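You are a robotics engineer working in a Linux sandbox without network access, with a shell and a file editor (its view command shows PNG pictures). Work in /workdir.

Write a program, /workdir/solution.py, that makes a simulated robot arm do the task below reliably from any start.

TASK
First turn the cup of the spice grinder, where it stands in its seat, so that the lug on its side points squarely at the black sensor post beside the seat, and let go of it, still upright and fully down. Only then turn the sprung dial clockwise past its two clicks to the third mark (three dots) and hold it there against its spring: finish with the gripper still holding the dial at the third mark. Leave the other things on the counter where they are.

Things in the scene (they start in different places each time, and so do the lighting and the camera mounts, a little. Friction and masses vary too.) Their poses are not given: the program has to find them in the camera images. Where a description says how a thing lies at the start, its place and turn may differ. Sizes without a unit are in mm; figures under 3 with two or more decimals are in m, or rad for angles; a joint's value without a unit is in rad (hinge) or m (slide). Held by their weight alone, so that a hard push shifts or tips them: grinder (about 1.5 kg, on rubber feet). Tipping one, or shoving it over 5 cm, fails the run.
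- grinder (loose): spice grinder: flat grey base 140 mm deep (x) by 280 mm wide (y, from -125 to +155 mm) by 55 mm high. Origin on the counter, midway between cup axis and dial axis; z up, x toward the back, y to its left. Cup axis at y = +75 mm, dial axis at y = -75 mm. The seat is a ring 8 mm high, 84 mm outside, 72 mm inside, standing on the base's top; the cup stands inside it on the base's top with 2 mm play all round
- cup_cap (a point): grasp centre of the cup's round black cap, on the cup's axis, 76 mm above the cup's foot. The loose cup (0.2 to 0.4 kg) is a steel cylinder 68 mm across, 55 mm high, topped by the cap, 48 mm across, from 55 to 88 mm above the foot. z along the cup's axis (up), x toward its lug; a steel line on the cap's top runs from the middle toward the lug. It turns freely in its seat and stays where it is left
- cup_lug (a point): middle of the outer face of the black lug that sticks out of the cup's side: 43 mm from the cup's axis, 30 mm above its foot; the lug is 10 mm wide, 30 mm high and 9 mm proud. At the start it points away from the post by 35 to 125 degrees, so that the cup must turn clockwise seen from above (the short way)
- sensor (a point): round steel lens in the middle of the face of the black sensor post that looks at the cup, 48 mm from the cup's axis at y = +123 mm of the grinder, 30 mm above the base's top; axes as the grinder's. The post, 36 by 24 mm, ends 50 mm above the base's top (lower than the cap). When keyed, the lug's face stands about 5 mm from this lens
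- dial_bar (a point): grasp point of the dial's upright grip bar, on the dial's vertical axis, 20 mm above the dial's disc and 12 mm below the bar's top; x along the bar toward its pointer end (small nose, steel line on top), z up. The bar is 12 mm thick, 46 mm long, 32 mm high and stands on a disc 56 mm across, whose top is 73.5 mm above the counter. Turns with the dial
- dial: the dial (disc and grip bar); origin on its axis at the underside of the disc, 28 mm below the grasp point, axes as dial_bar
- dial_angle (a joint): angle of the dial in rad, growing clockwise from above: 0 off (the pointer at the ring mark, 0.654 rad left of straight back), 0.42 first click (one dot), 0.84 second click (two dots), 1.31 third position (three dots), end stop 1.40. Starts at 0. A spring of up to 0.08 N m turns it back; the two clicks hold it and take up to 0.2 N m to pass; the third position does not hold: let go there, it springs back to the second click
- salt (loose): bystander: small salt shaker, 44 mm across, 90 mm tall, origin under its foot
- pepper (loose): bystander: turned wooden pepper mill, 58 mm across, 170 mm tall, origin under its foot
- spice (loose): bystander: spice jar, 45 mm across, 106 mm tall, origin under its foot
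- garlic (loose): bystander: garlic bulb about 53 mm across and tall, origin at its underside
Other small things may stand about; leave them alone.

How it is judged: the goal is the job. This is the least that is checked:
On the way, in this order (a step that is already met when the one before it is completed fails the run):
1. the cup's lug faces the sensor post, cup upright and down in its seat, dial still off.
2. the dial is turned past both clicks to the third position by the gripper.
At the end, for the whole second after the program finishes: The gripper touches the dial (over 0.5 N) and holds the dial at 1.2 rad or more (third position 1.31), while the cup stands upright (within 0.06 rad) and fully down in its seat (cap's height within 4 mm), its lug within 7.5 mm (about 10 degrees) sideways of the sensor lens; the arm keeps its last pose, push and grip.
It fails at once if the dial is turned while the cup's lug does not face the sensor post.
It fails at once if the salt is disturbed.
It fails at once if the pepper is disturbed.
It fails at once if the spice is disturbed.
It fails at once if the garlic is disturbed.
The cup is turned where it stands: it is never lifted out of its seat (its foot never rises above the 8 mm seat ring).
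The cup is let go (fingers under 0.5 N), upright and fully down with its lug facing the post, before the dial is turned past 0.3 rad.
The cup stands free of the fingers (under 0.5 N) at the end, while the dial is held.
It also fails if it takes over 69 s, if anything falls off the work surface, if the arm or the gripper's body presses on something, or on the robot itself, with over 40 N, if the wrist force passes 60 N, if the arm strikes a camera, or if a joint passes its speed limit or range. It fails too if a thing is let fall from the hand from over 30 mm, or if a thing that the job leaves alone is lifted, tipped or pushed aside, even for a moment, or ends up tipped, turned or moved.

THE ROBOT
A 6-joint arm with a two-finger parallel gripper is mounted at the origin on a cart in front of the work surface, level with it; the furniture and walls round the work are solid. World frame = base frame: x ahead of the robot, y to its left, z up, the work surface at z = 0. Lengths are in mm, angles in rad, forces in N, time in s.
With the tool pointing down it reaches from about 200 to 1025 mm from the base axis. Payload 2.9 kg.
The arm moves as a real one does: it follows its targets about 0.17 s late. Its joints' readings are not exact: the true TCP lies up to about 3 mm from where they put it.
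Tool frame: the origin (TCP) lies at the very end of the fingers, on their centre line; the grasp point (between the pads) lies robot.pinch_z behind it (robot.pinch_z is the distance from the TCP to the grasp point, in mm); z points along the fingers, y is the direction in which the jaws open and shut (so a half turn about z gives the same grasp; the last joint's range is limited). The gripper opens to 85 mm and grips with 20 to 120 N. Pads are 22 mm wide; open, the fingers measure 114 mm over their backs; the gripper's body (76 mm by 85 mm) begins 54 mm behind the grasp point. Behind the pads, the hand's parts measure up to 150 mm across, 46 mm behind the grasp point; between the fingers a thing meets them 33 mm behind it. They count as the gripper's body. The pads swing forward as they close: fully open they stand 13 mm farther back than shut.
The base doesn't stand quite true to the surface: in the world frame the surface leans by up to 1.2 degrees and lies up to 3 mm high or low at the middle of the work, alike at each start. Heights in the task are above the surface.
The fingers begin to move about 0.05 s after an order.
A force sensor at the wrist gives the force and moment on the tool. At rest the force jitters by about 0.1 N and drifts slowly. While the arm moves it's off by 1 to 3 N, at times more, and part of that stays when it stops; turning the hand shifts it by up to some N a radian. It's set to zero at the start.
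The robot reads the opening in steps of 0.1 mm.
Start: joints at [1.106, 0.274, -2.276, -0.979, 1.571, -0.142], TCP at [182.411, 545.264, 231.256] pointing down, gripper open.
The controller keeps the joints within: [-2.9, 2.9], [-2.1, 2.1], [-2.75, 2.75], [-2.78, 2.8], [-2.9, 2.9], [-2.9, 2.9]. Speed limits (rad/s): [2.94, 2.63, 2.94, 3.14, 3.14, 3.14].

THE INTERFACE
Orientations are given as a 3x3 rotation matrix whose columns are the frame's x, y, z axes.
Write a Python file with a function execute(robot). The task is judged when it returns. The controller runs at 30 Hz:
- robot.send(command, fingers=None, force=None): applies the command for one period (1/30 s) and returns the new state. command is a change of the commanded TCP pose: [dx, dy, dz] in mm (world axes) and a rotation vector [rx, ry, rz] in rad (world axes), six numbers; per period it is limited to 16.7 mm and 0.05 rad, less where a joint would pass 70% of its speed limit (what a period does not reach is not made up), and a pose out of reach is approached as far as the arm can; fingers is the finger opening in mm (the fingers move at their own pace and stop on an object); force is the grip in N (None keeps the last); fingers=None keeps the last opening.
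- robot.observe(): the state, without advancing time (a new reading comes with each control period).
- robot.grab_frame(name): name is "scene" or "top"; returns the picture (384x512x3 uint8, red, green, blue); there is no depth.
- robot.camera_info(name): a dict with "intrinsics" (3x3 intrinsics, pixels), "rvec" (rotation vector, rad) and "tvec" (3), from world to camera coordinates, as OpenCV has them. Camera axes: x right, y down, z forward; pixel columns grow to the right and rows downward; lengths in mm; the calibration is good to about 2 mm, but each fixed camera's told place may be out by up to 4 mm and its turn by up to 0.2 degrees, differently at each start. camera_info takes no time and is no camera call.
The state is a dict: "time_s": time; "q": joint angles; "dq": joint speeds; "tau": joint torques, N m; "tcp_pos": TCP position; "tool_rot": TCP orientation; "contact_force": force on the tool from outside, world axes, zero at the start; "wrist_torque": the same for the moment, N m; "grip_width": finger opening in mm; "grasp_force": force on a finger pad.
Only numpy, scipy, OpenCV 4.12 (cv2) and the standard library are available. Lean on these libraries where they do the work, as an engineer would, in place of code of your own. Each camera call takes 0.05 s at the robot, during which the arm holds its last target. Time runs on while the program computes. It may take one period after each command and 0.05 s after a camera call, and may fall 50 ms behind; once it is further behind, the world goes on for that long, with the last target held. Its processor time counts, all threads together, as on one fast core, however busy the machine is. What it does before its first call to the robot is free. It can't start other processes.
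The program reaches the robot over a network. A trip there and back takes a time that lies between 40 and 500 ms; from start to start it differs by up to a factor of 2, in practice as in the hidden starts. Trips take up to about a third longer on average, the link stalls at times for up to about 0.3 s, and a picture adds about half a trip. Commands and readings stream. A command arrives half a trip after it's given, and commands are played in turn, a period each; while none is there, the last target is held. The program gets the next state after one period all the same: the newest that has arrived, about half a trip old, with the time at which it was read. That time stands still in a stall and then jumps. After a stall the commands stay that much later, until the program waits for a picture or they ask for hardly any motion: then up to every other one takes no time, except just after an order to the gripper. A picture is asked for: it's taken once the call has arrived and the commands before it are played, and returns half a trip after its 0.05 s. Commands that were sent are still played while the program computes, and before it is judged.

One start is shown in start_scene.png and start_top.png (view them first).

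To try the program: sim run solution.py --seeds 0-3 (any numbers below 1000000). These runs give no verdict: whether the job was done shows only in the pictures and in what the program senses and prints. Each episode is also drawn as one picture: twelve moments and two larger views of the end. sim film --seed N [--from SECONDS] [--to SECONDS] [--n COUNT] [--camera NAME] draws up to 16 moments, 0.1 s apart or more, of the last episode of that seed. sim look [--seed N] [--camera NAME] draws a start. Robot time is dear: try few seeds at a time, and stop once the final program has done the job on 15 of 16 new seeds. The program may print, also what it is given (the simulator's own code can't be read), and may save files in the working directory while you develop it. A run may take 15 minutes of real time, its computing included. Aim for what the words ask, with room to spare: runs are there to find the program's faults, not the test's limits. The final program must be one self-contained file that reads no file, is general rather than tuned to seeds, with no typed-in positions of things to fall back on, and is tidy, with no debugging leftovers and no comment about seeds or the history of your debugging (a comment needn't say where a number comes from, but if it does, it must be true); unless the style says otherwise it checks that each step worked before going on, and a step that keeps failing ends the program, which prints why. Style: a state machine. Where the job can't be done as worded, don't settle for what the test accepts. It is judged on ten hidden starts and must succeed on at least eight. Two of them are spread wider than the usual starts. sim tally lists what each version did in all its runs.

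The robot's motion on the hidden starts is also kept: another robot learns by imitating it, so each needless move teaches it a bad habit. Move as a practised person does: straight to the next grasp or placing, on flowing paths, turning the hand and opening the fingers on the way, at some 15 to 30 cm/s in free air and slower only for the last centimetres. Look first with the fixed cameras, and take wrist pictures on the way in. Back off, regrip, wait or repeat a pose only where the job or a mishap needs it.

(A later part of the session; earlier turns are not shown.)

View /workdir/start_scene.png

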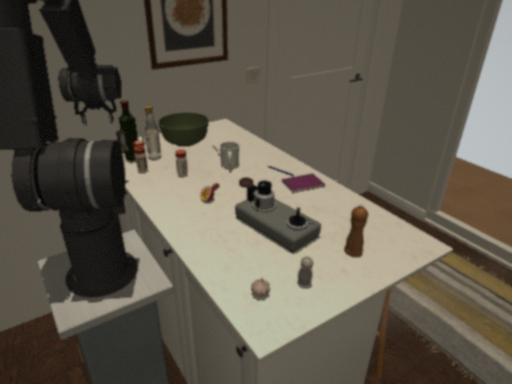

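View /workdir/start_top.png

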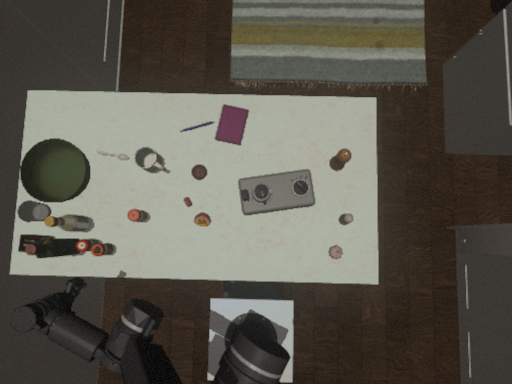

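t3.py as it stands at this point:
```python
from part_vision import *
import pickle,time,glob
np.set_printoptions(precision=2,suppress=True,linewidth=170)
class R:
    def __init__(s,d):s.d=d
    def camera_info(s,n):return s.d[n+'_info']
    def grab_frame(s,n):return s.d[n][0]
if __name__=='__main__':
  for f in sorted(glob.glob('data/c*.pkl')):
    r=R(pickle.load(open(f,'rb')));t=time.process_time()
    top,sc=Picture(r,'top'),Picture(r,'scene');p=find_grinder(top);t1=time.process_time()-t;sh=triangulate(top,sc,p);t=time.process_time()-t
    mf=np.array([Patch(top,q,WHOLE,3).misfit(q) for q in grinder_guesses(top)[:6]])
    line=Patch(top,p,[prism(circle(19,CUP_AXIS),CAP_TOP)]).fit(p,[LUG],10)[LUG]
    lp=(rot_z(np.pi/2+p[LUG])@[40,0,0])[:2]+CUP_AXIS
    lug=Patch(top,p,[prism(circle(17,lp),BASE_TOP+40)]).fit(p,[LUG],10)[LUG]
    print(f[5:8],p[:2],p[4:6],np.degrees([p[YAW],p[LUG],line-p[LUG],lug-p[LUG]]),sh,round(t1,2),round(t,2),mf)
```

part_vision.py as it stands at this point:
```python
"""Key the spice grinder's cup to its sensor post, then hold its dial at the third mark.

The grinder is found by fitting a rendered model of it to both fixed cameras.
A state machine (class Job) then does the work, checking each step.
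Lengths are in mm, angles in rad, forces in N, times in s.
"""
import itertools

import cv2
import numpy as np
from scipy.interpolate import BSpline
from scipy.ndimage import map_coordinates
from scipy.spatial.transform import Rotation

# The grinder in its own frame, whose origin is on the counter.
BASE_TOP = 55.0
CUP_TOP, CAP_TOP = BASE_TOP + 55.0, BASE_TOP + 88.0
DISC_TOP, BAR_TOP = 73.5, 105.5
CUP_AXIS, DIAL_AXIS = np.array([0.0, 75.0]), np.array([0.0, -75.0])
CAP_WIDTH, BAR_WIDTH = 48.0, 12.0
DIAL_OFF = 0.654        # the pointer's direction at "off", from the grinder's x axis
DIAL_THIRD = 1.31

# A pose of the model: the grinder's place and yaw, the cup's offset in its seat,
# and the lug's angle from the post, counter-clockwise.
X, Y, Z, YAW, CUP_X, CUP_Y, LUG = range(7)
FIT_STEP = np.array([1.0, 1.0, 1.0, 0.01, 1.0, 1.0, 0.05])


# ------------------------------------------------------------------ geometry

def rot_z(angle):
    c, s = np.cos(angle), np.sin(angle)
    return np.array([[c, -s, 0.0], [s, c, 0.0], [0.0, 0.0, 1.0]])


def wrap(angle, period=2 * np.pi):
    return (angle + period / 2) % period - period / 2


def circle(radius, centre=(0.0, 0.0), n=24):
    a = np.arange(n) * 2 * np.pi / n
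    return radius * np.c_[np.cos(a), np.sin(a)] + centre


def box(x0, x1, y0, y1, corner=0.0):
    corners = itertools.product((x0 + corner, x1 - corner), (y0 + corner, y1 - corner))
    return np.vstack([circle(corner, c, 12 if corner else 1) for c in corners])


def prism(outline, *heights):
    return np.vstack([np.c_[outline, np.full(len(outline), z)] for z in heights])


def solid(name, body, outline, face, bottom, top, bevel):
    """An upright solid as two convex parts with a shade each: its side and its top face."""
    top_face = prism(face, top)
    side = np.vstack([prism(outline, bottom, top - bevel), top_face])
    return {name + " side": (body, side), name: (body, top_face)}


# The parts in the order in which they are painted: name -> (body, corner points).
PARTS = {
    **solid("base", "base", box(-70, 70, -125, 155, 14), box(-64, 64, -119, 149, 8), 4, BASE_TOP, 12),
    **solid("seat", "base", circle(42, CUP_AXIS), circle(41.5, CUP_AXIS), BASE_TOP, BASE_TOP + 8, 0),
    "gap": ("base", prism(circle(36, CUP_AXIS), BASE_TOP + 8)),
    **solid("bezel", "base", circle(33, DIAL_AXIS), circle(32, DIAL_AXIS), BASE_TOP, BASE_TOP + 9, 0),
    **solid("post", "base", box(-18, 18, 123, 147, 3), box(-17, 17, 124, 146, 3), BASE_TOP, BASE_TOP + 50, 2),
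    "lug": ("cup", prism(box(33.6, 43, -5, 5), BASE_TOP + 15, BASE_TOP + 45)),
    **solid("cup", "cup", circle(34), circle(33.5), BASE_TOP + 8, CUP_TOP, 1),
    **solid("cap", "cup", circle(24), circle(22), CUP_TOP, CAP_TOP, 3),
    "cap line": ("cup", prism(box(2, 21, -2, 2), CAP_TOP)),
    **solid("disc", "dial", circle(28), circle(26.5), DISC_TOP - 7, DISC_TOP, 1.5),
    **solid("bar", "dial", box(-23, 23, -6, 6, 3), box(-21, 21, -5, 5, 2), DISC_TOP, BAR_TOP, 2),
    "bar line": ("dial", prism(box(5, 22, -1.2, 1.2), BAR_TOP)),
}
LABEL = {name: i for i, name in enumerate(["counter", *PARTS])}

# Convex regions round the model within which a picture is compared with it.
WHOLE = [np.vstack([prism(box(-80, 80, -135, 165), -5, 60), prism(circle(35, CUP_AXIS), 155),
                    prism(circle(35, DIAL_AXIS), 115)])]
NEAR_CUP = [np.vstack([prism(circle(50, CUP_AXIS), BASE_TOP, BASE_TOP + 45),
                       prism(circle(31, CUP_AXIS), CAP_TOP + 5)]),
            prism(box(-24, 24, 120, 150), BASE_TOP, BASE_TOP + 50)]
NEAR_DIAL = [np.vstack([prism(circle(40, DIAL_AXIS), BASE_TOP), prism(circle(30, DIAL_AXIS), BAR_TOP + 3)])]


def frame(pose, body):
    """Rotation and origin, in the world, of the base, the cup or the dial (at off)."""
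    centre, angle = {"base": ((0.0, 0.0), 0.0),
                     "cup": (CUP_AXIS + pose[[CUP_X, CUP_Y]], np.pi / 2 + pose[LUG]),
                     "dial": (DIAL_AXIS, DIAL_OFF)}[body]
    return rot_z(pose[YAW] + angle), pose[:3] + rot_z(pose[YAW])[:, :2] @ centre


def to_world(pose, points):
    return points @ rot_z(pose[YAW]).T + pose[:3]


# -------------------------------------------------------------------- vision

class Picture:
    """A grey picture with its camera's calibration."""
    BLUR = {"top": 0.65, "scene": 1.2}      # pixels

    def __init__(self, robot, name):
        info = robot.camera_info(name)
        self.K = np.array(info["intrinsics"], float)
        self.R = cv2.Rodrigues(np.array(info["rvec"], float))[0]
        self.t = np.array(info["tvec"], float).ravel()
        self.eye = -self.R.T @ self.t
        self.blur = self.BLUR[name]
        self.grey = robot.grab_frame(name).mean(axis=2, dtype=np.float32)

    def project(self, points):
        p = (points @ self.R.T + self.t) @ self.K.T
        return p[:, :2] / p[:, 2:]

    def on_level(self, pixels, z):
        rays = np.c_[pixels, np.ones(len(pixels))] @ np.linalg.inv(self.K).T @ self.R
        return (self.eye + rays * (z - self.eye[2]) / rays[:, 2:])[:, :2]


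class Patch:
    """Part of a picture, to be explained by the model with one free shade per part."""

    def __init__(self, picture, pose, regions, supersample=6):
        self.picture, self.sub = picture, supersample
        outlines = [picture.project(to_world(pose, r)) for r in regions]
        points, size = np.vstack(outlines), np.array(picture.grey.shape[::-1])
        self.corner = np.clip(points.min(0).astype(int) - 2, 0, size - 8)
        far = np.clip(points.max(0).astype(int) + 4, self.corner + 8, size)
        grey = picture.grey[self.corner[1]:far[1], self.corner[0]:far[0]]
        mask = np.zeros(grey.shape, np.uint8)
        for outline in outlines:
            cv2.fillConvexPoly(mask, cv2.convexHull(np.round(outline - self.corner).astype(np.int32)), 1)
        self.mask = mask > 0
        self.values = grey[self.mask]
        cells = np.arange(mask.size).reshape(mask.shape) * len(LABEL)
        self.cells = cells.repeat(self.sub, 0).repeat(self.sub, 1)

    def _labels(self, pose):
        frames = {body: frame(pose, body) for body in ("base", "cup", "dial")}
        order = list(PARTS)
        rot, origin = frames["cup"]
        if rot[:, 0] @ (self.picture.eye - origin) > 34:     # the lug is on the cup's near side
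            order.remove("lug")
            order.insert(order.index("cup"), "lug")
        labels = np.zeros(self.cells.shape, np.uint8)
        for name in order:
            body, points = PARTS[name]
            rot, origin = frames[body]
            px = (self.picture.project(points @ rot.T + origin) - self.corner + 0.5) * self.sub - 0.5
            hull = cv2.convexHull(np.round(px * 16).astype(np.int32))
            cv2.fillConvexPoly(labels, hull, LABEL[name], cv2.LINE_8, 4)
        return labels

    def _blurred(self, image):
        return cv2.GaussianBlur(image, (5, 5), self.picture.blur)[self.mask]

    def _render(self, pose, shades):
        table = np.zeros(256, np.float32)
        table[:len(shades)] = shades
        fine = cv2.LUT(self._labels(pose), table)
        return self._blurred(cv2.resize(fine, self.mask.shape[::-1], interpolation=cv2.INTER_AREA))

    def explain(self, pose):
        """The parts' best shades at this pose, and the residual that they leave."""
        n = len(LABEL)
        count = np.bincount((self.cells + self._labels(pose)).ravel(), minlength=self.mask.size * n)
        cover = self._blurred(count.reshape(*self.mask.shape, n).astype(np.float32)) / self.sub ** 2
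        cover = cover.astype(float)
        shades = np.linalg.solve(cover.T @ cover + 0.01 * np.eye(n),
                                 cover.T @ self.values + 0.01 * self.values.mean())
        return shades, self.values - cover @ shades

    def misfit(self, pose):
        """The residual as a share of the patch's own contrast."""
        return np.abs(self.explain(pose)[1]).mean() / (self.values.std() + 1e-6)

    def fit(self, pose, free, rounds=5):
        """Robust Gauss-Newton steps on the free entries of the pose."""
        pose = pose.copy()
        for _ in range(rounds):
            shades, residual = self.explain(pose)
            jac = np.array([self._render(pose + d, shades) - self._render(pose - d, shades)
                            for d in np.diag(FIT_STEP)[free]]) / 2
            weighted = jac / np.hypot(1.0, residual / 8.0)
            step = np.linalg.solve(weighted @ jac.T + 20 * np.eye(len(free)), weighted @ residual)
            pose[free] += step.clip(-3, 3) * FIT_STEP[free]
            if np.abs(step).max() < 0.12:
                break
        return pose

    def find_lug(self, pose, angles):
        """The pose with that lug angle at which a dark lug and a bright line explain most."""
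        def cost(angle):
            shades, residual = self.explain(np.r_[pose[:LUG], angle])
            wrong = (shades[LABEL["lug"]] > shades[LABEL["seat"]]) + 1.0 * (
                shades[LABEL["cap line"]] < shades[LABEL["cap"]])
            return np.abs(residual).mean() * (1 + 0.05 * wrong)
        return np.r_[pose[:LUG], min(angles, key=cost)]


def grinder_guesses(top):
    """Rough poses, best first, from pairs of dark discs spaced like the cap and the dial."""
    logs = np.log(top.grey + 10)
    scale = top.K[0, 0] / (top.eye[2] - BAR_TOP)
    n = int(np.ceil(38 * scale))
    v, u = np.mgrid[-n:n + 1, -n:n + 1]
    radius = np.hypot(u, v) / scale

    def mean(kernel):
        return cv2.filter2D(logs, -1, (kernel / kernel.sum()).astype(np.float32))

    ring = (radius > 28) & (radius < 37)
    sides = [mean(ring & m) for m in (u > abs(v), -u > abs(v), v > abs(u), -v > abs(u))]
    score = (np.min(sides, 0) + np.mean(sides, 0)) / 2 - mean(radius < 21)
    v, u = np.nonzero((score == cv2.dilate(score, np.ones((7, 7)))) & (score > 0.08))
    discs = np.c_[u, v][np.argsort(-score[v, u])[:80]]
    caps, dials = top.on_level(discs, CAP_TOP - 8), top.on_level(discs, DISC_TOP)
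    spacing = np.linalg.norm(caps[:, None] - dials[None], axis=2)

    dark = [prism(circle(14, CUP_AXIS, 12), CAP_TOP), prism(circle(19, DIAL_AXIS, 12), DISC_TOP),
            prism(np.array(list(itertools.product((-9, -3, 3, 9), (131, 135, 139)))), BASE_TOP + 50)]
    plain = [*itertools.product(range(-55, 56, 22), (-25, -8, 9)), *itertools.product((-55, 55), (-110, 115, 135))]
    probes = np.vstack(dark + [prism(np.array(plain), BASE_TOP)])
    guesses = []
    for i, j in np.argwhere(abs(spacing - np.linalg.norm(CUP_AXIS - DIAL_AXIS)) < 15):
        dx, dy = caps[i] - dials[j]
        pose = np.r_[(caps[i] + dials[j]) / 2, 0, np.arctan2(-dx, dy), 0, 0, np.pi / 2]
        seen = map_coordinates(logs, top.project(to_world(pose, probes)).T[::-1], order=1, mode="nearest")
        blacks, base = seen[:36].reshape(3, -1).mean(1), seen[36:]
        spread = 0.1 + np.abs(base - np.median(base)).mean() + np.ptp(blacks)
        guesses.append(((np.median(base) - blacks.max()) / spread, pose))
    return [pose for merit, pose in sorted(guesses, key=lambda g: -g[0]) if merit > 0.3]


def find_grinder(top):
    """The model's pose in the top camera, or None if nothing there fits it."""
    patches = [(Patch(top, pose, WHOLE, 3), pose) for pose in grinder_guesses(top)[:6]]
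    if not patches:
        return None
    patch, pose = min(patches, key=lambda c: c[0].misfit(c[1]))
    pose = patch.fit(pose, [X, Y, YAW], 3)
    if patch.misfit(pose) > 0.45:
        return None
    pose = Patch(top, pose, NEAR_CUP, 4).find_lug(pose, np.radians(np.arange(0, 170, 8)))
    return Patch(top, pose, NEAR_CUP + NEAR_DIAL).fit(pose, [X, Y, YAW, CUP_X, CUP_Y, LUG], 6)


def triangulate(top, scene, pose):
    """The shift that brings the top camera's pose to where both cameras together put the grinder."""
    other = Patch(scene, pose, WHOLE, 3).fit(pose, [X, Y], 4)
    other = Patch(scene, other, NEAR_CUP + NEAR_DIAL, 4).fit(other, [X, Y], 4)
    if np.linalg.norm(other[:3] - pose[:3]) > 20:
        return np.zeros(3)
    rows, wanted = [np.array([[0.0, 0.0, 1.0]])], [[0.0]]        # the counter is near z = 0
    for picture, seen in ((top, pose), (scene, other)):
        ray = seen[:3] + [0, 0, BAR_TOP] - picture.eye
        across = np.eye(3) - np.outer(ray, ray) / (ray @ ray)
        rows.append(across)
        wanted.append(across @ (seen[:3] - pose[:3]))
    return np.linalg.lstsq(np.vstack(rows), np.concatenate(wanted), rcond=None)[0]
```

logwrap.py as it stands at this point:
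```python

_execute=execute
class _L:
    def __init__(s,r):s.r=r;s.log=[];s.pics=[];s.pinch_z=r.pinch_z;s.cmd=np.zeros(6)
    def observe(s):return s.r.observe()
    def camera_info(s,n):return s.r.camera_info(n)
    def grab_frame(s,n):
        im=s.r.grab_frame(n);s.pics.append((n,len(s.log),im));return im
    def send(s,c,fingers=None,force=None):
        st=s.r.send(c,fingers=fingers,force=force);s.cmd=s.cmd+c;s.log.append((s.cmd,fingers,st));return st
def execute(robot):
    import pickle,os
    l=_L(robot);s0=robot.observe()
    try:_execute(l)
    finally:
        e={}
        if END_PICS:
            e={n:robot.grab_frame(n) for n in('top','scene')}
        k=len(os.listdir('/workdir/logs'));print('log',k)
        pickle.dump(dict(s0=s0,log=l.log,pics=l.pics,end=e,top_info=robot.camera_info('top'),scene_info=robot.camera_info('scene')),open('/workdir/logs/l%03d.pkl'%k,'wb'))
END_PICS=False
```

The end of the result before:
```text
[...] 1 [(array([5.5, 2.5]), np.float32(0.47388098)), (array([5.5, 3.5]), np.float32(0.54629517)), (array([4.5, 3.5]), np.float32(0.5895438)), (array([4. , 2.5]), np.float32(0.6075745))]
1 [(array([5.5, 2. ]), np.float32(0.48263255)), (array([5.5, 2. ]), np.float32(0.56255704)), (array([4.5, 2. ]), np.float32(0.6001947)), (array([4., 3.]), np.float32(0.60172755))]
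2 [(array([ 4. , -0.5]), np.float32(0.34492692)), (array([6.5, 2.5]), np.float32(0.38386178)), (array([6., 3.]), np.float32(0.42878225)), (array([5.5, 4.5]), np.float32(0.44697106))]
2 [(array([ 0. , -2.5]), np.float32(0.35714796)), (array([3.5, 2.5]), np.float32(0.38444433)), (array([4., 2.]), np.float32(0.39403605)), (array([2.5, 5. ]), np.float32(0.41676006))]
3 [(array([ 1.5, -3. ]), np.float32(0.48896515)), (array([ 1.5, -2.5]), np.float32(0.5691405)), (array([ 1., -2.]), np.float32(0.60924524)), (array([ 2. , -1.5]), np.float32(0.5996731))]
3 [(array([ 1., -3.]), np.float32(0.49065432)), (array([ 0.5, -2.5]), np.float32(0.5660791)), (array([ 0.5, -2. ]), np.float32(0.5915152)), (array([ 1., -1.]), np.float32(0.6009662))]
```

```bash
cd /workdir; mkdir -p looks; (for s in $(seq 20 79); do f=$(sim look --seed $s --camera top | awk '{print $2}'); mv $f looks/$s.png; done) > /dev/null 2>&1 &
cd /workdir; python3 - <<'E'
s=open('part_vision.py').read()
s=s.replace('''    patches = [(Patch(top, pose, WHOLE, 3), pose) for pose in grinder_guesses(top)[:6]]
    if not patches:
        return None
    patch, pose = min(patches, key=lambda c: c[0].misfit(c[1]))
    pose = patch.fit(pose, [X, Y, YAW], 3)
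    if patch.misfit(pose) > 0.45:
        return None
''','''    guesses = [(Patch(top, pose, WHOLE, 3), pose, merit) for merit, pose in grinder_guesses(top)[:6]]
    if not guesses:
        return None
    patch, pose, _ = min(guesses, key=lambda g: g[0].misfit(g[1]) - 0.05 * g[2])
    pose = patch.fit(pose, [X, Y, YAW], 3)
    if patch.misfit(pose) > 0.58:
        return None
''').replace('''    return [pose for merit, pose in sorted(guesses, key=lambda g: -g[0]) if merit > 0.3]''','''    return sorted((g for g in guesses if g[0] > 0.3), key=lambda g: -g[0])''').replace('"""Rough poses, best first,','"""(merit, rough pose), best first,')
s=s.replace('''NEAR_DIAL =''','''CUP_END = [prism(box(-80, 80, 60, 165), -5, 60), *NEAR_CUP]
NEAR_DIAL =''')
s+='''
def review_cup(top, pose):
    """The pose found afresh from the grinder's cup end, or None if the arm hides the cup."""
    pose = np.r_[pose[:LUG], 0.0]
    pose = Patch(top, pose, CUP_END, 4).fit(pose, [X, Y, YAW], 5)
    patch = Patch(top, pose, NEAR_CUP)
    pose = patch.fit(pose, [X, Y, CUP_X, CUP_Y], 3)
    pose = patch.find_lug(pose, np.radians(np.arange(-32, 137, 8)))
    pose = patch.fit(pose, [X, Y, CUP_X, CUP_Y, LUG], 5)
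    shades = patch.explain(pose)[0]
    cap, line, cup = (shades[LABEL[name]] for name in ("cap", "cap line", "cup"))
    print('review',pose.round(2),patch.misfit(pose),cap,line,cup)
    return pose if patch.misfit(pose) < 0.45 and min(line, cup) > 1.15 * cap else None


def wrist_offset(top, state):
    """Where the top camera sees the round top of the wrist, less where the joints put it; or None."""
    centre = state["tcp_pos"] - WRIST_TOP * np.asarray(state["tool_rot"])[:, 2]
    rim = prism(circle(1.0, n=48), 0.0) @ np.transpose(state["tool_rot"])
    logs = np.log(top.grey + 10)
    best = np.zeros(3)
    for pitch, count in ((1.0, 12), (0.25, 4)):
        shifts = best + prism(pitch * np.mgrid[-count:count + 1, -count:count + 1].reshape(2, -1).T, 0.0)
        inner, outer = (
            map_coordinates(logs, top.project((centre + shifts[:, None] + r * rim).reshape(-1, 3)).T[::-1], order=1)
            for r in (WRIST_RADIUS - 1.5, WRIST_RADIUS + 1.5))
        edge = np.sqrt(np.abs(outer - inner)).reshape(len(shifts), -1).mean(1)
        best = shifts[edge.argmax()]
    print('wrist',best,edge.max())
    return best if edge.max() > 0.4 and np.abs(best).max() < 12 else None
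'''
s=s.replace('''# A pose of the model''','''# The arm: link lengths, and the round top of the wrist, which lies on the tool's axis.
SHOULDER_Z, UPPER_ARM, FOREARM, WRIST_SIDE, WRIST_LINK, HAND = 321.5, 458.0, 366.7, 81.5, 240.7, 226.9
WRIST_TOP, WRIST_RADIUS = 295.0, 30.3

# A pose of the model''')
open('part_vision.py','w').write(s)
E
cat > part_motion.py <<'E'


# -------------------------------------------------------------------- motion

PERIOD = 1 / 30
FREE_SPEED, NEAR_SPEED, ACCEL = 270.0, 45.0, 650.0
TURN_RATE = 1.25
FORCE_LIMIT = 45.0
ELBOW_LIMIT, ROLL_LIMIT = 2.72, 2.6     # inside the ranges of joints 3 and 6
BITE = 11.0             # the fingertips reach this far past the point that they grip
CUP_GRIP_Z, DIAL_GRIP_Z = CAP_TOP - BITE - 1, BAR_TOP - BITE
CUP_OPENING, DIAL_OPENING = 80.0, 42.0
CUP_FORCE, DIAL_FORCE = 25.0, 40.0

# A pose of the hand: the point that it grips, the yaw of its x axis, and its lean toward that axis.
HAND_YAW, HAND_LEAN = 3, 4


class Mishap(Exception):
    """Something went wrong that another try would not mend."""


def ease(u):
    u = np.clip(u, 0.0, 1.0)
    return u * u * (3 - 2 * u)


def tool_pose(hand):
    """The TCP's position and orientation at a pose of the hand."""
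    rot = Rotation.from_euler("ZYX", [hand[HAND_YAW], hand[HAND_LEAN], np.pi]).as_matrix()
    return hand[:3] + BITE * rot[:, 2], rot


def arm_heading(wrist):
    """Joint 1 with the wrist at this place."""
    return np.arctan2(wrist[1], wrist[0]) - np.arcsin(WRIST_SIDE / np.hypot(*wrist[:2]))


def elbow_fold(hand):
    """How far joint 3 is folded at a pose of the hand."""
    tcp, rot = tool_pose(hand)
    wrist = tcp - HAND * rot[:, 2]
    side = rot_z(arm_heading(wrist))[:, 1]
    link = np.cross(rot[:, 2], side)
    span = wrist - WRIST_LINK * link / np.linalg.norm(link) - WRIST_SIDE * side - [0, 0, SHOULDER_Z]
    return np.arccos(np.clip((span @ span - UPPER_ARM ** 2 - FOREARM ** 2) / (2 * UPPER_ARM * FOREARM), -1, 1))


def choose_grip(point, yaws, turn):
    """The pose, at one of these yaws, from which to turn a thing clockwise about the vertical.

    Near the base the elbow cannot fold enough for an upright hand. The hand then leans
    about its jaws' axis, which keeps the pads flat on the thing, and no more than it must.
    """
    tried = []
    for lean, yaw in itertools.product(np.arange(0.0, 0.46, 0.03), yaws):
        fold = max(elbow_fold(np.r_[point, yaw - part * turn, lean]) for part in (0, 0.5, 1))
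        tried.append((fold, np.r_[point, yaw, lean]))
        if fold < ELBOW_LIMIT:
            break
    fold, hand = min(tried, key=lambda t: t[0])
    if fold > ELBOW_LIMIT + 0.08:
        raise Mishap("the grinder stands too near the robot's base to be reached")
    return hand


class Arm:
    """Streams poses of the hand to the robot, and keeps the pose last commanded."""

    def __init__(self, robot):
        self.robot = robot
        self.state = robot.observe()
        self.adopt_reading()

    def reading(self):
        """The hand's pose by the newest state."""
        rot = np.asarray(self.state["tool_rot"])
        yaw, lean, _ = Rotation.from_matrix(rot).as_euler("ZYX")
        return np.r_[self.state["tcp_pos"] - BITE * rot[:, 2], yaw, lean]

    def adopt_reading(self):
        """With the arm at rest, take its reading for the commanded pose."""
        self.hand = self.reading()
        self.tcp, self.rot = np.array(self.state["tcp_pos"]), np.array(self.state["tool_rot"])

    def is_there(self, distance, angle):
        error = self.reading() - self.hand
        return np.linalg.norm(error[:3]) < distance and abs(wrap(error[HAND_YAW])) < angle

    def holds(self, width):
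        return self.state["grasp_force"] > 8.0 and abs(self.state["grip_width"] - width) < 3.0

    def step(self, hand=None, fingers=None, force=None):
        self.hand = self.hand if hand is None else hand
        tcp, rot = tool_pose(self.hand)
        command = np.r_[tcp - self.tcp, Rotation.from_matrix(rot @ self.rot.T).as_rotvec()]
        self.state = self.robot.send(command, fingers=fingers, force=force)
        self.tcp, self.rot = tcp, rot
        if np.linalg.norm(self.state["contact_force"]) > FORCE_LIMIT:
            raise Mishap("the hand pushes too hard on something")

    def wait_for(self, condition, seconds=2.0):
        for _ in range(round(seconds / PERIOD)):
            if condition():
                return True
            self.step()
        return condition()

    def glide(self, corners, goal, opening):
        """One smooth move to the goal, rounding off the corners, turning and setting the fingers on the way."""
        points = np.vstack([self.hand[:3], *corners, goal[:3]])
        knots = np.r_[0, 0, np.linspace(0, 1, len(points) - 1), 1, 1]
        path = BSpline(knots, points, 2)(np.linspace(0, 1, 300))
        ds = np.linalg.norm(np.diff(path, axis=0), axis=1) + 1e-9
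        s = np.r_[0, np.cumsum(ds)]
        turned = ease((s / s[-1] - 0.08) / 0.8)
        poses = np.c_[path, self.hand[3:] + np.outer(turned, goal[3:] - self.hand[3:])]

        bend = np.linalg.norm(np.gradient(np.gradient(path, s, axis=0), s, axis=0), axis=1)
        twist = np.linalg.norm(np.gradient(poses[:, 3:], s, axis=0), axis=1)
        speed = np.min([np.minimum(FREE_SPEED, NEAR_SPEED + 4.0 * (s[-1] - s)),
                        np.sqrt(ACCEL / (bend + 1e-9)), TURN_RATE / (twist + 1e-9)], axis=0)
        speed[[0, -1]] = 0.0
        speed = np.sqrt(np.min(speed ** 2 + 2 * ACCEL * np.abs(s[:, None] - s), axis=1))
        times = np.r_[0, np.cumsum(2 * ds / (speed[1:] + speed[:-1]))]
        for t in np.linspace(0, times[-1], int(times[-1] / PERIOD) + 2)[1:]:
            self.step(np.array([np.interp(t, times, column) for column in poses.T]),
                      opening if t > 0.4 * times[-1] else None)

    def close_on(self, width, force):
        """Shut the fingers at an even pace, so that they do not strike the thing."""
        for opening in np.linspace(self.state["grip_width"], width - 6, 13)[1:]:
            self.step(fingers=opening, force=force)
        self.step(fingers=0.0)

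    def let_go(self, width, opening):
        self.step(fingers=opening)
        if not self.wait_for(lambda: self.state["grip_width"] > width + 4 and self.state["grasp_force"] < 0.5):
            raise Mishap("the fingers do not open")

    def turn(self, angle, width):
        """Turn the thing in hand clockwise about the vertical; True if it was held all the way."""
        start = self.hand
        seconds = max(1.5 * abs(angle) / TURN_RATE, 1.2 * np.sqrt(abs(angle)))
        for u in np.linspace(0, 1, int(seconds / PERIOD) + 2)[1:]:
            self.step(start - [0, 0, 0, angle * ease(u), 0])
            if not self.holds(width):
                return False
        return self.wait_for(lambda: self.is_there(10.0, 0.03)) and self.holds(width)


# ------------------------------------------------------------- state machine

CAMERA_BIAS = np.array([-2.0, -0.5, 0.0])
WRIST_BIAS = np.array([-1.0, 1.0, 0.0])
LUG_TOLERANCE = 5.0     # sideways of the lens
MAX_TRIES = 3


class Job:
    """Each state is a method that does one step, checks it and returns the next state."""

    def __init__(self, robot):
        self.robot, self.arm = robot, Arm(robot)
        self.pose = None            # the grinder, as the top camera sees it
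        self.shift = np.zeros(3)    # from there to the arm's own coordinates
        self.failures = collections.Counter()

    def run(self):
        state = self.look
        try:
            while state:
                state = state()
        except Mishap as mishap:
            print(f"Stopped in {state.__name__}: {mishap}.")

    def retry(self, state, why):
        self.failures[why] += 1
        if self.failures[why] >= MAX_TRIES:
            raise Mishap(f"{why}, {MAX_TRIES} times over")
        print(f"Trying again: {why}.")
        return state

    def axis_point(self, body, height):
        return frame(self.pose, body)[1] + self.shift + [0, 0, height]

    def pointer_yaw(self):
        return wrap(self.pose[YAW] + DIAL_OFF, np.pi)

    def picture(self, name):
        picture = Picture(self.robot, name)
        self.arm.state = self.robot.observe()
        return picture

    def hop_to(self, goal, opening):
        """Up, over the cap and down again."""
        height = self.shift[2] + CAP_TOP + BITE + 35
        self.arm.glide([np.r_[self.arm.hand[:2], height], np.r_[goal[:2], height]], goal, opening)

    def look(self):
        top = self.picture("top")
        self.pose = find_grinder(top)
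        if self.pose is None:
            return self.retry(self.look, "the grinder is not to be seen")
        self.shift = triangulate(top, self.picture("scene"), self.pose) + CAMERA_BIAS
        print('pose',self.pose.round(2),self.shift.round(2))
        return self.reach_cup

    def reach_cup(self):
        point, turn = self.axis_point("cup", CUP_GRIP_Z), self.pose[LUG]
        heading = arm_heading(point)
        # Best is a grip whose turn leaves the hand lined up for the dial.
        best = min(self.pointer_yaw() + turn, heading + ROLL_LIMIT)
        goal = choose_grip(point, np.linspace(best, heading + turn / 2, 4), turn)
        print('cup goal',goal.round(2))
        here = self.arm.hand[:3]
        if here[2] < point[2] + 50:
            self.hop_to(goal, CUP_OPENING)
        else:
            above = point + [0, 0, 95]
            middle = (here + above) / 2
            middle[:2] *= max(1.0, 520.0 / np.hypot(*middle[:2]))       # keep off the robot's own base
            self.arm.glide([middle, above], goal, CUP_OPENING)
        if not self.arm.wait_for(lambda: self.arm.is_there(9.0, 0.05)):
            self.arm.adopt_reading()
            return self.retry(self.reach_cup, "the hand did not arrive at the cup")
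        return self.grip_cup

    def grip_cup(self):
        self.arm.close_on(CAP_WIDTH, CUP_FORCE)
        top = self.picture("top")
        if not self.arm.wait_for(lambda: self.arm.holds(CAP_WIDTH), 1.0):
            self.arm.let_go(CAP_WIDTH, CUP_OPENING)
            return self.retry(self.stand_clear, "the fingers did not close on the cap")
        offset = wrist_offset(top, self.arm.state)
        if offset is not None:
            self.shift[:2] = (WRIST_BIAS - offset)[:2]
        return self.turn_cup

    def turn_cup(self):
        held = self.arm.turn(self.pose[LUG], CAP_WIDTH)
        self.arm.let_go(CAP_WIDTH, CUP_OPENING)
        if not held:
            return self.retry(self.stand_clear, "the cup did not turn with the hand")
        self.pose[LUG] = 0.0
        return self.reach_dial

    def stand_clear(self):
        """After a mishap: swing the arm out of the top camera's way and look again."""
        here = self.arm.hand
        point = rot_z(0.6) @ np.r_[here[:2], 0.0]
        point = point * max(1.0, 520.0 / np.linalg.norm(point)) + [0, 0, 300]
        self.arm.glide([np.r_[here[:2], point[2]]], np.r_[point, here[HAND_YAW], 0.0], CUP_OPENING)
        self.arm.wait_for(lambda: self.arm.is_there(9.0, 0.05))
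        return self.look

    def reach_dial(self):
        goal = choose_grip(self.axis_point("dial", DIAL_GRIP_Z), [self.pointer_yaw()], DIAL_THIRD)
        print('dial goal',goal.round(2))
        self.hop_to(goal, DIAL_OPENING)
        if not self.arm.wait_for(lambda: self.arm.is_there(6.0, 0.03)):
            self.arm.adopt_reading()
            return self.retry(self.reach_dial, "the hand did not arrive at the dial")
        return self.grip_dial

    def grip_dial(self):
        self.arm.close_on(BAR_WIDTH, DIAL_FORCE)
        seen = review_cup(self.picture("top"), self.pose)
        if seen is None:
            print("The cup cannot be made out past the arm; going by the turn measured at the hand.")
        elif not keyed(seen):
            self.pose = seen
            self.arm.let_go(BAR_WIDTH, DIAL_OPENING)
            return self.retry(self.reach_cup, "the cup is not square to the post")
        if not self.arm.wait_for(lambda: self.arm.holds(BAR_WIDTH), 1.0):
            self.arm.let_go(BAR_WIDTH, DIAL_OPENING)
            return self.retry(self.stand_clear, "the fingers did not close on the dial's bar")
        return self.turn_dial

    def turn_dial(self):
        if not self.arm.turn(DIAL_THIRD, BAR_WIDTH):
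            raise Mishap("the dial did not turn with the hand")
        return self.hold_dial

    def hold_dial(self):
        if not self.arm.wait_for(lambda: self.arm.is_there(10.0, 0.015) and self.arm.holds(BAR_WIDTH)):
            raise Mishap("the dial is not held at the third mark")
        angle = wrap(self.pointer_yaw() - self.arm.reading()[HAND_YAW])
        print(f"Done: holding the dial at {angle:.2f} rad.")
        return None


def keyed(pose):
    sideways = pose[CUP_X] - 43.0 * np.sin(pose[LUG])
    return abs(sideways) < LUG_TOLERANCE and abs(pose[LUG]) < 0.3 and np.hypot(pose[CUP_X], pose[CUP_Y]) < 6.0


def execute(robot):
    Job(robot).run()
E
sed -i 's/^import itertools/import collections\nimport itertools/' part_vision.py
sed -i 's/^END_PICS=False/END_PICS=True/' logwrap.py
cat > sm.py <<'E'
from part_vision import *
import part_vision,pickle,sys
part_vision.print=lambda *a:None
from t3 import R
np.set_printoptions(precision=1,suppress=True,linewidth=190,sign=' ',floatmode='fixed')
for k in sys.argv[1:]:
    d=pickle.load(open('logs/l%03d.pkl'%int(k),'rb'));L=d['log']
    pic=lambda n,im:Picture(R({n+'_info':d[n+'_info'],n:[im]}),n)
    top=pic('top',d['pics'][0][2]);p=find_grinder(top);sh=triangulate(top,pic('scene',d['pics'][1][2]),p)
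    tops=[(i,pic('top',im)) for n,i,im in d['pics'][2:] if n=='top']
    F=np.array([s['contact_force'] for c,f,s in L]);W=np.array([s['grip_width'] for c,f,s in L]);G=np.array([s['grasp_force'] for c,f,s in L])
    print(k,'xy',p[:2],'yaw,lug',np.degrees(p[[YAW,LUG]]),'tri',sh,'T %.1f'%L[-1][2]['time_s'],'q3 %.2f'%min(s['q'][2] for c,f,s in L))
    for name,m in(('cup',(G>8)&(W>40)),('dial',(G>8)&(W<20))):
        i=np.flatnonzero(m)
        if len(i)>10:
            a,b=i[4],i[-3];e=lambda j:L[j][2]['tcp_pos']-L[j][0][:3]-d['s0']['tcp_pos']
            print('   ',name,'F0',(F[a]-F[i[0]-4])@L[a][2]['tool_rot'],'F1',(F[b]-F[i[0]-4])@L[b][2]['tool_rot'],'max %.0f'%np.linalg.norm(F[i[0]-3:i[-1]],axis=1).max(),'err',e(a),'w',W[i].min(),W[i].max(),'wrist',wrist_offset(tops[0 if name=='cup' else -1][1],L[a][2]))
    for t in(tops[-1][1],pic('top',d['end']['top'])):
        q=review_cup(t,p)
        print('    moved',None if q is None else (q[:2]-p[:2],q[4:6],np.degrees([q[YAW]-p[YAW],q[LUG]])))
E
cat part_vision.py part_motion.py logwrap.py > dev.py; sim run dev.py --seeds 2-5; python3 sm.py 4 5 6 7
```

```text
seed 2: stopped at 15.15 s: the force at the wrist passed 60 N (15.15 s, 0.28 s of it while the program computed)
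  peaks (forces smoothed over 0.04 s; joint_speed as a share of its limit): {'wrist_N': 60.7, 'joint_speed': 0.34}
  printed:
    pose [ 4.5418e+02  5.5760e+01  0.0000e+00 -2.9000e-01 -5.8000e-01 -7.8000e-01
      6.2000e-01] [-4.63  1.14  0.25]
    cup goal [470.54 128.08 131.25   0.97   0.  ]
    wrist [2.25 1.75 0.  ] 0.55012697
    dial goal [ 4.2915e+02 -1.6760e+01  9.4750e+01  3.6000e-01  1.2000e-01]
    review [ 4.5469e+02  5.6340e+01  0.0000e+00 -2.9000e-01 -7.3000e-01 -1.0400e+00
      1.1000e-01] 0.3791488662632905 38.09571769587206 141.99813648344394 109.98025104966007
    Trying again: the cup is not square to the post.
    cup goal [4.7185e+02 1.2668e+02 1.3125e+02 4.7000e-01 0.0000e+00]
    wrist [3.5  1.25 0.  ] 0.54663354
    dial goal [ 4.2878e+02 -1.5790e+01  9.4750e+01  3.6000e-01  1.2000e-01]
    review [ 4.5591e+02  5.5910e+01  0.0000e+00 -2.8000e-01 -6.2000e-01 -1.3700e+00
     -1.0000e-02] 0.39184056991074945 38.11957041127432 134.99762427267376 113.85385068607293
seed 3: ran (13.43 s, 0.2 s of it while the program computed)
  peaks (forces smoothed over 0.04 s; joint_speed as a share of its limit): {'wrist_N': 10.94, 'joint_speed': 0.38}
  printed:
    pose [ 5.5115e+02 -8.0790e+01  0.0000e+00  6.0000e-02  1.0000e-01  1.6000e-01
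      9.0000e-01] [-3.48  0.72  0.32]
    cup goal [543.27  -5.04 131.32   1.61   0.  ]
    wrist [ 1.25 -2.    0.  ] 0.52028376
    dial goal [ 553.39 -152.65   94.82    0.71    0.  ]
    review [ 5.5168e+02 -8.0530e+01  0.0000e+00  6.0000e-02 -1.0000e-01 -5.2000e-01
      0.0000e+00] 0.18315209335569935 62.10431997872841 125.74662080384395 129.13900884319608
    Done: holding the dial at 1.30 rad.
    log 4
seed 4: ran (12.59 s, 0.26 s of it while the program computed)
  peaks (forces smoothed over 0.04 s; joint_speed as a share of its limit): {'wrist_N': 13.81, 'joint_speed': 0.38}
  printed:
    pose [ 5.6303e+02 -6.2950e+01  0.0000e+00 -3.0000e-01  7.4000e-01 -3.4000e-01
      9.0000e-01] [-1.73 -0.53  0.2 ]
    cup goal [583.79   7.71 131.2    1.26   0.  ]
    wrist [-4.   1.5  0. ] 0.5289375
    dial goal [ 5.4414e+02 -1.3519e+02  9.4700e+01  3.6000e-01  0.0000e+00]
    review [ 5.6166e+02 -6.1800e+01  0.0000e+00 -3.1000e-01 -1.3000e-01  8.0000e-02
      1.0000e-02] 0.15127219347688248 41.514687866605435 189.05006223516224 165.1231243347964
    Done: holding the dial at 1.30 rad.
    log 6
seed 5: ran (12.29 s, 0.22 s of it while the program computed)
  peaks (forces smoothed over 0.04 s; joint_speed as a share of its limit): {'wrist_N': 13.06, 'joint_speed': 0.38}
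  printed:
    pose [ 5.7133e+02 -1.4980e+01  0.0000e+00 -1.5000e-01 -7.5000e-01  3.0000e-01
      7.1000e-01] [-2.13 -0.46 -0.06]
    cup goal [580.08  59.08 130.94   1.21   0.  ]
    wrist [-1.5  1.   0. ] 0.53639674
    dial goal [ 5.6026e+02 -8.9080e+01  9.4440e+01  5.0000e-01  0.0000e+00]
    review [ 5.7125e+02 -1.3800e+01  0.0000e+00 -1.6000e-01 -8.5000e-01  5.1000e-01
      1.0000e-02] 0.207623779947095 54.08726862413254 150.97014989343327 159.83891009575706
    Done: holding the dial at 1.30 rad.
    log 5
seed 2 drawn, picture: /workdir/pics/film_20_2.png
seed 3 drawn, picture: /workdir/pics/film_20_3.png
seed 4 drawn, picture: /workdir/pics/film_20_4.png
seed 5 drawn, picture: /workdir/pics/film_20_5.png
4 run
4 xy [551.2 -80.8] yaw,lug [  3.4  51.3] tri [-1.5  1.2  0.3] T 11.4 q3 -2.48
    cup F0 [ 0.7 -1.8 -6.9] F1 [ 2.5 -0.7 -7.8] max 11 err [-0.3 -0.4  0.7] w 47.059999999999995 47.19 wrist [ 1.2 -2.0  0.0]
    dial F0 [-1.3 -3.8 -7.0] F1 [ 1.9  9.6 -0.4] max 11 err [ 0.9  0.2  1.1] w 11.18 11.18 wrist [ 0.5 -1.5  0.0]
    moved (array([ 0.5,  0.3]), array([-0.1, -0.5]), array([ 0.1,  0.3]))
    moved (array([ 0.9,  1.4]), array([-0.3,  0.1]), array([ 0.2,  0.7]))
5 xy [571.3 -15.0] yaw,lug [-8.9 40.8] tri [-0.1  0.0 -0.1] T 10.5 q3 -2.45
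    cup F0 [-1.3 -1.8 -8.3] F1 [ 3.0 10.1 -3.4] max 11 err [ 0.7 -0.4  1.3] w 47.059999999999995 47.059999999999995 wrist [-1.5  1.0  0.0]
    dial F0 [-1.5 -2.4 -8.3] F1 [ 3.4 12.1 -4.5] max 14 err [ 0.7  0.1  1.2] w 11.18 11.18 wrist [-1.0  1.5  0.0]
    moved (array([-0.1,  1.2]), array([-0.9,  0.5]), array([-0.0,  0.7]))
    moved (array([ 0.2,  3.5]), array([-0.8,  1.0]), array([-0.0, -0.1]))
6 xy [563.0 -63.0] yaw,lug [-17.0  51.4] tri [ 0.3 -0.0  0.2] T 10.8 q3 -2.46
    cup F0 [ 0.3  0.8 -9.2] F1 [ 2.6  3.2 -2.1] max 11 err [ 1.1 -0.5  1.7] w 47.059999999999995 47.059999999999995 wrist [-4.0  1.5  0.0]
    dial F0 [ -0.8  -2.9 -10.6] F1 [ 3.9 10.5 -7.0] max 13 err [ 0.7  0.1  1.2] w 11.18 11.18 wrist [-5.0  2.5  0.0]
    moved (array([-1.4,  1.2]), array([-0.1,  0.1]), array([-0.7,  0.8]))
    moved (array([-0.5,  2.5]), array([-0.1, -0.2]), array([-0.5,  1.2]))
Traceback (most recent call last):
  File "/workdir/sm.py", line 7, in <module>
    d=pickle.load(open('logs/l%03d.pkl'%int(k),'rb'));L=d['log']
                  ~~~~^^^^^^^^^^^^^^^^^^^^^^^^^^^^^^
FileNotFoundError: [Errno 2] No such file or directory: 'logs/l007.pkl'
```

```bash
cd /workdir; sim film --seed 2 --from 13 --to 15.2 --n 8 --camera scene; ls looks | wc -l; ls logs
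```

View /workdir/pics/film_20_2.png

```text
picture: /workdir/pics/part_0_2.png
10
l000.pkl
l001.pkl
l002.pkl
l003.pkl
l004.pkl
l005.pkl
l006.pkl
```

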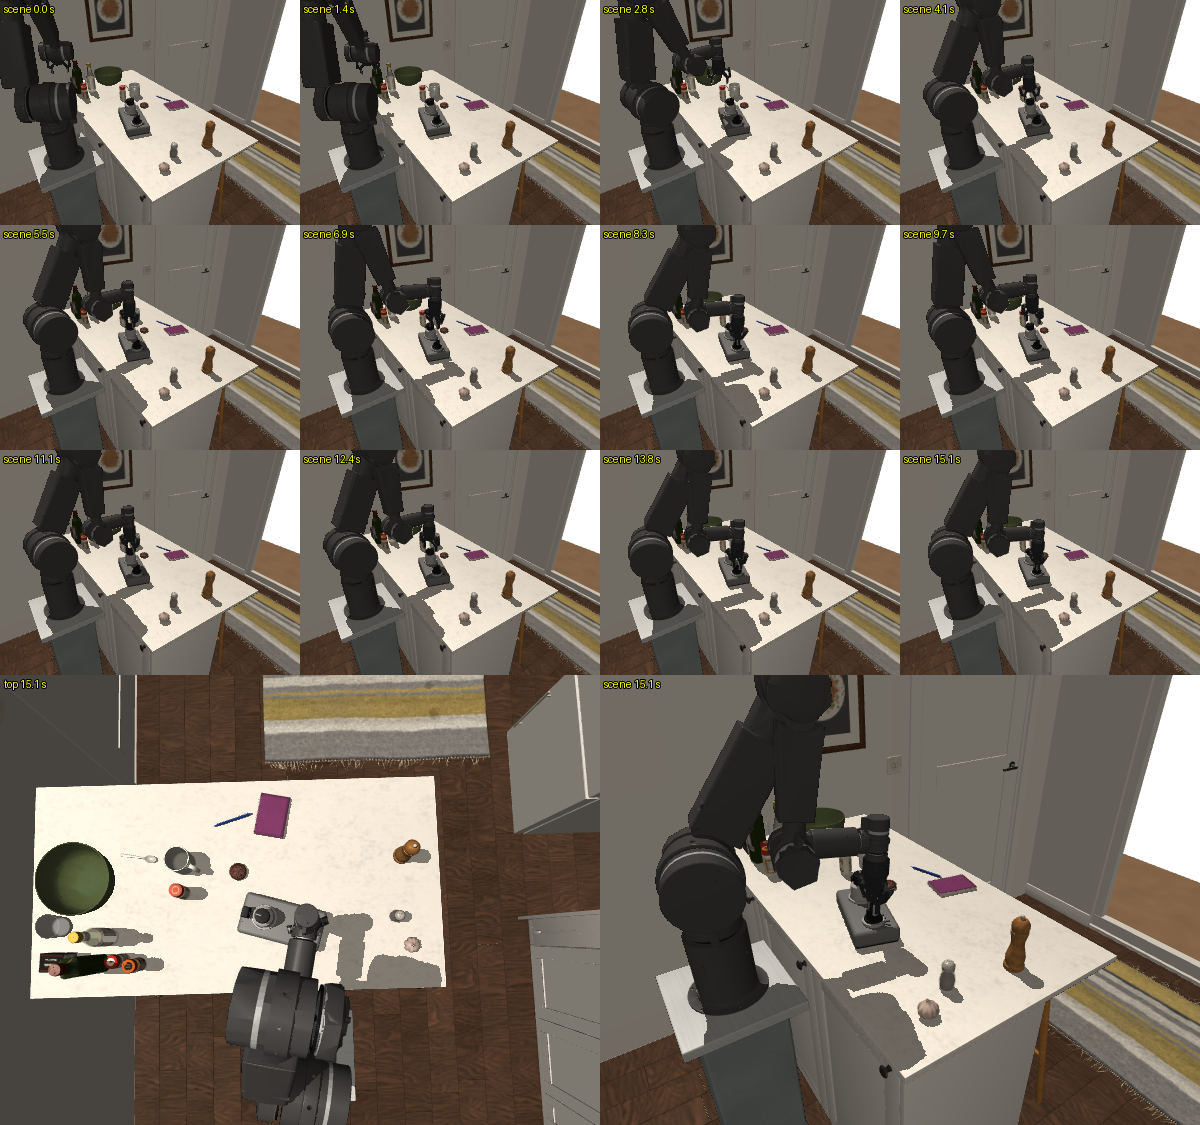

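```bash
cd /workdir; python3 - <<'E'
s=open('part_motion.py').read()
def rep(a,b):
    global s
    assert a in s,a
    s=s.replace(a,b)
rep('''# A pose of the hand: the point that it grips, the yaw of its x axis, and its lean toward that axis.
HAND_YAW, HAND_LEAN = 3, 4''','''# A pose of the hand: the point that it grips, the yaw of its x axis, and its lean (a level rotation vector).
HAND_YAW, HAND_LEAN = 3, slice(4, 6)''')
rep('''    rot = Rotation.from_euler("ZYX", [hand[HAND_YAW], hand[HAND_LEAN], np.pi]).as_matrix()
    return hand[:3] + BITE * rot[:, 2], rot
''','''    lean = Rotation.from_rotvec(np.r_[hand[HAND_LEAN], 0.0]).as_matrix()
    rot = lean @ rot_z(hand[HAND_YAW]) @ np.diag([1.0, -1.0, -1.0])
    return hand[:3] + BITE * rot[:, 2], rot


def turned(hand, angle, carry_lean):
    """The pose after a clockwise turn, the lean going round with the hand or staying as it is."""
    lean = rot_z(-angle)[:2, :2] @ hand[HAND_LEAN] if carry_lean else hand[HAND_LEAN]
    return np.r_[hand[:3], hand[HAND_YAW] - angle, lean]
''')
a=s.index('def choose_grip');b=s.index('    fold, hand = min(tried')
s=s[:a]+'''def choose_grip(point, yaws, turn, carry_lean):
    """The pose, at one of these yaws, from which to turn a thing clockwise.

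    Near the base the elbow cannot fold enough for an upright hand, so the hand leans outward,
    no more than it must. For the loose cup the lean is about the jaws' axis and is carried round,
    which keeps the cup upright. For the dial it stays put, so that only the last joint moves
    while the hand is locked to the grinder.
    """
    tried = []
    for lean, yaw in itertools.product(np.arange(0.0, 0.31, 0.01), yaws):
        toward = yaw if carry_lean else arm_heading(point)
        hand = np.r_[point, yaw, lean * rot_z(toward)[:2, 1]]
        fold = max(elbow_fold(turned(hand, part * turn, carry_lean)) for part in (0, 0.5, 1))
        tried.append((fold, hand))
        if fold < ELBOW_LIMIT:
            break
'''+s[b:]
rep('ELBOW_LIMIT + 0.08','ELBOW_LIMIT + 0.04')
rep('2.72, 2.6','2.735, 2.6')
rep('''        yaw, lean, _ = Rotation.from_matrix(rot).as_euler("ZYX")
        return np.r_[self.state["tcp_pos"] - BITE * rot[:, 2], yaw, lean]''','''        lean = Rotation.align_vectors(rot[:, 2], [0.0, 0.0, -1.0])[0]
        x_axis = lean.inv().apply(rot[:, 0])
        return np.r_[self.state["tcp_pos"] - BITE * rot[:, 2], np.arctan2(x_axis[1], x_axis[0]), lean.as_rotvec()[:2]]''')
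rep('def turn(self, angle, width):','def turn(self, angle, width, carry_lean):')
rep('clockwise about the vertical; True','clockwise; True')
rep('start - [0, 0, 0, angle * ease(u), 0]','turned(start, angle * ease(u), carry_lean)')
rep('heading + turn / 2, 4), turn)','heading + turn / 2, 4), turn, carry_lean=True)')
rep('self.pose[LUG], CAP_WIDTH)','self.pose[LUG], CAP_WIDTH, carry_lean=True)')
rep('[self.pointer_yaw()], DIAL_THIRD)','[self.pointer_yaw()], DIAL_THIRD, carry_lean=False)')
rep('turn(DIAL_THIRD, BAR_WIDTH)','turn(DIAL_THIRD, BAR_WIDTH, carry_lean=False)')
rep('here[HAND_YAW], 0.0]','here[HAND_YAW], 0.0, 0.0]')
rep('25.0, 40.0','22.0, 25.0')
rep('[-2.0, -0.5, 0.0]','[-2.7, -1.0, 0.0]');rep('[-1.0, 1.0, 0.0]','[-3.0, 0.5, 0.0]')
rep("abs(self.state[\"grip_width\"] - width) < 3.0","abs(self.state[\"grip_width\"] - width) < 4.0")
open('part_motion.py','w').write(s)
s=open('logwrap.py').read()
rep('''        if END_PICS:
            e={n:robot.grab_frame(n) for n in('top','scene')}
''','''        try:
            e={'top':robot.grab_frame('top')}
        except BaseException: e={'top':l.pics[-1][2]}
''')
rep("l=_L(robot);","l=_L(robot);np.set_printoptions(suppress=True,linewidth=150);ti,si=robot.camera_info('top'),robot.camera_info('scene');")
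rep("top_info=robot.camera_info('top'),scene_info=robot.camera_info('scene')","top_info=ti,scene_info=si")
open('logwrap.py','w').write(s)
E
cat part_vision.py part_motion.py logwrap.py > dev.py; sim run dev.py --seeds 2; sed 's/2.735, 2.6/2.60, 2.6/' dev.py > dev_near.py; sim run dev_near.py --seeds 2;  python3 sm.py 7 8
```

```text
seed 2: ran (17.98 s, 0.16 s of it while the program computed)
  peaks (forces smoothed over 0.04 s; joint_speed as a share of its limit): {'wrist_N': 13.69, 'joint_speed': 0.39}
  printed:
    pose [454.18  55.76   0.    -0.29  -0.58  -0.78   0.62] [-5.31  0.65  0.29]
    cup goal [469.87 127.59 131.29   0.97  -0.     0.  ]
    wrist [3.25 1.5  0.  ] 0.557525
    dial goal [426.15 -17.01  94.79   0.36   0.01   0.05]
    review [455.    56.48   0.    -0.28  -0.66  -0.9    0.14] 0.37914942695118764 38.94517180206533 146.75862411900465 113.75507319202086
    Trying again: the cup is not square to the post.
    cup goal [468.83 126.82 131.29   0.51  -0.     0.  ]
    wrist [3.5 1.5 0. ] 0.549619
    dial goal [427.55 -16.53  94.79   0.37   0.01   0.05]
    review [455.58  56.33   0.    -0.28  -0.64  -1.02   0.  ] 0.36839611400514294 39.0700839848283 152.53543250974636 114.4121229283235
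    Done: holding the dial at 1.30 rad.
    log 7
seed 2 drawn, picture: /workdir/pics/film_21_2.png
1 run
seed 2: ran (17.95 s, 0.16 s of it while the program computed)
  peaks (forces smoothed over 0.04 s; joint_speed as a share of its limit): {'wrist_N': 27.28, 'joint_speed': 0.38}
  printed:
    pose [454.18  55.76   0.    -0.29  -0.58  -0.78   0.62] [-5.31  0.65  0.29]
    cup goal [469.87 127.59 131.29   0.97  -0.     0.  ]
    wrist [3.25 1.5  0.  ] 0.557525
    dial goal [426.15 -17.01  94.79   0.36   0.06   0.23]
    review [454.66  56.39   0.    -0.29  -0.69  -1.1    0.13] 0.3785490485079656 38.612028693002785 144.5972719776691 111.27794247136636
    Trying again: the cup is not square to the post.
    cup goal [468.82 126.42 131.29   0.49  -0.     0.  ]
    wrist [3.75 0.75 0.  ] 0.5538022
    dial goal [426.51 -15.74  94.79   0.36   0.05   0.23]
    review [454.58  56.92   0.    -0.29  -0.66  -1.34  -0.04] 0.38649326914656923 38.365802708698 136.6090879899909 111.25977760595285
    Done: holding the dial at 1.30 rad.
    log 8
seed 2 drawn, picture: /workdir/pics/film_22_2.png
1 run
7 xy [ 454.2   55.8] yaw,lug [-16.9  35.3] tri [-2.6  1.7  0.3] T 16.3 q3 -2.74
    cup F0 [-1.4 -1.5 -9.8] F1 [ 0.0  0.3 -9.9] max 14 err [ 0.9 -0.5  1.3] w 47.19 47.19 wrist [ 3.2  1.5  0.0]
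    dial F0 [ 0.1  1.4 -9.1] F1 [ 7.7  7.7 -2.9] max 14 err [ 0.8 -0.0  1.3] w 11.44 11.569999999999999 wrist None
    moved (array([ 0.9,  0.7]), array([-0.6, -0.8]), array([ 0.4,  0.1]))
    moved (array([ 0.3,  1.5]), array([-0.6, -1.2]), array([ 0.2, -2.8]))
8 xy [ 454.2   55.8] yaw,lug [-16.9  35.3] tri [-2.6  1.7  0.3] T 16.3 q3 -2.59
    cup F0 [-1.4 -1.5 -9.8] F1 [ -0.0  -0.3 -11.5] max 15 err [ 0.9 -0.5  1.3] w 47.19 47.31999999999999 wrist [ 3.2  1.5  0.0]
    dial F0 [  1.8  -0.5 -10.2] F1 [-12.6  -6.7 -23.8] max 28 err [ 0.6 -0.3  1.0] w 11.569999999999999 13.389999999999999 wrist [ 1.5  2.8  0.0]
    moved (array([ 0.5,  1.3]), array([-0.6, -1.2]), array([ 0.3,  0.7]))
    moved (array([ 0.3,  1.5]), array([-0.7, -1.3]), array([ 0.3, -4.0]))
```

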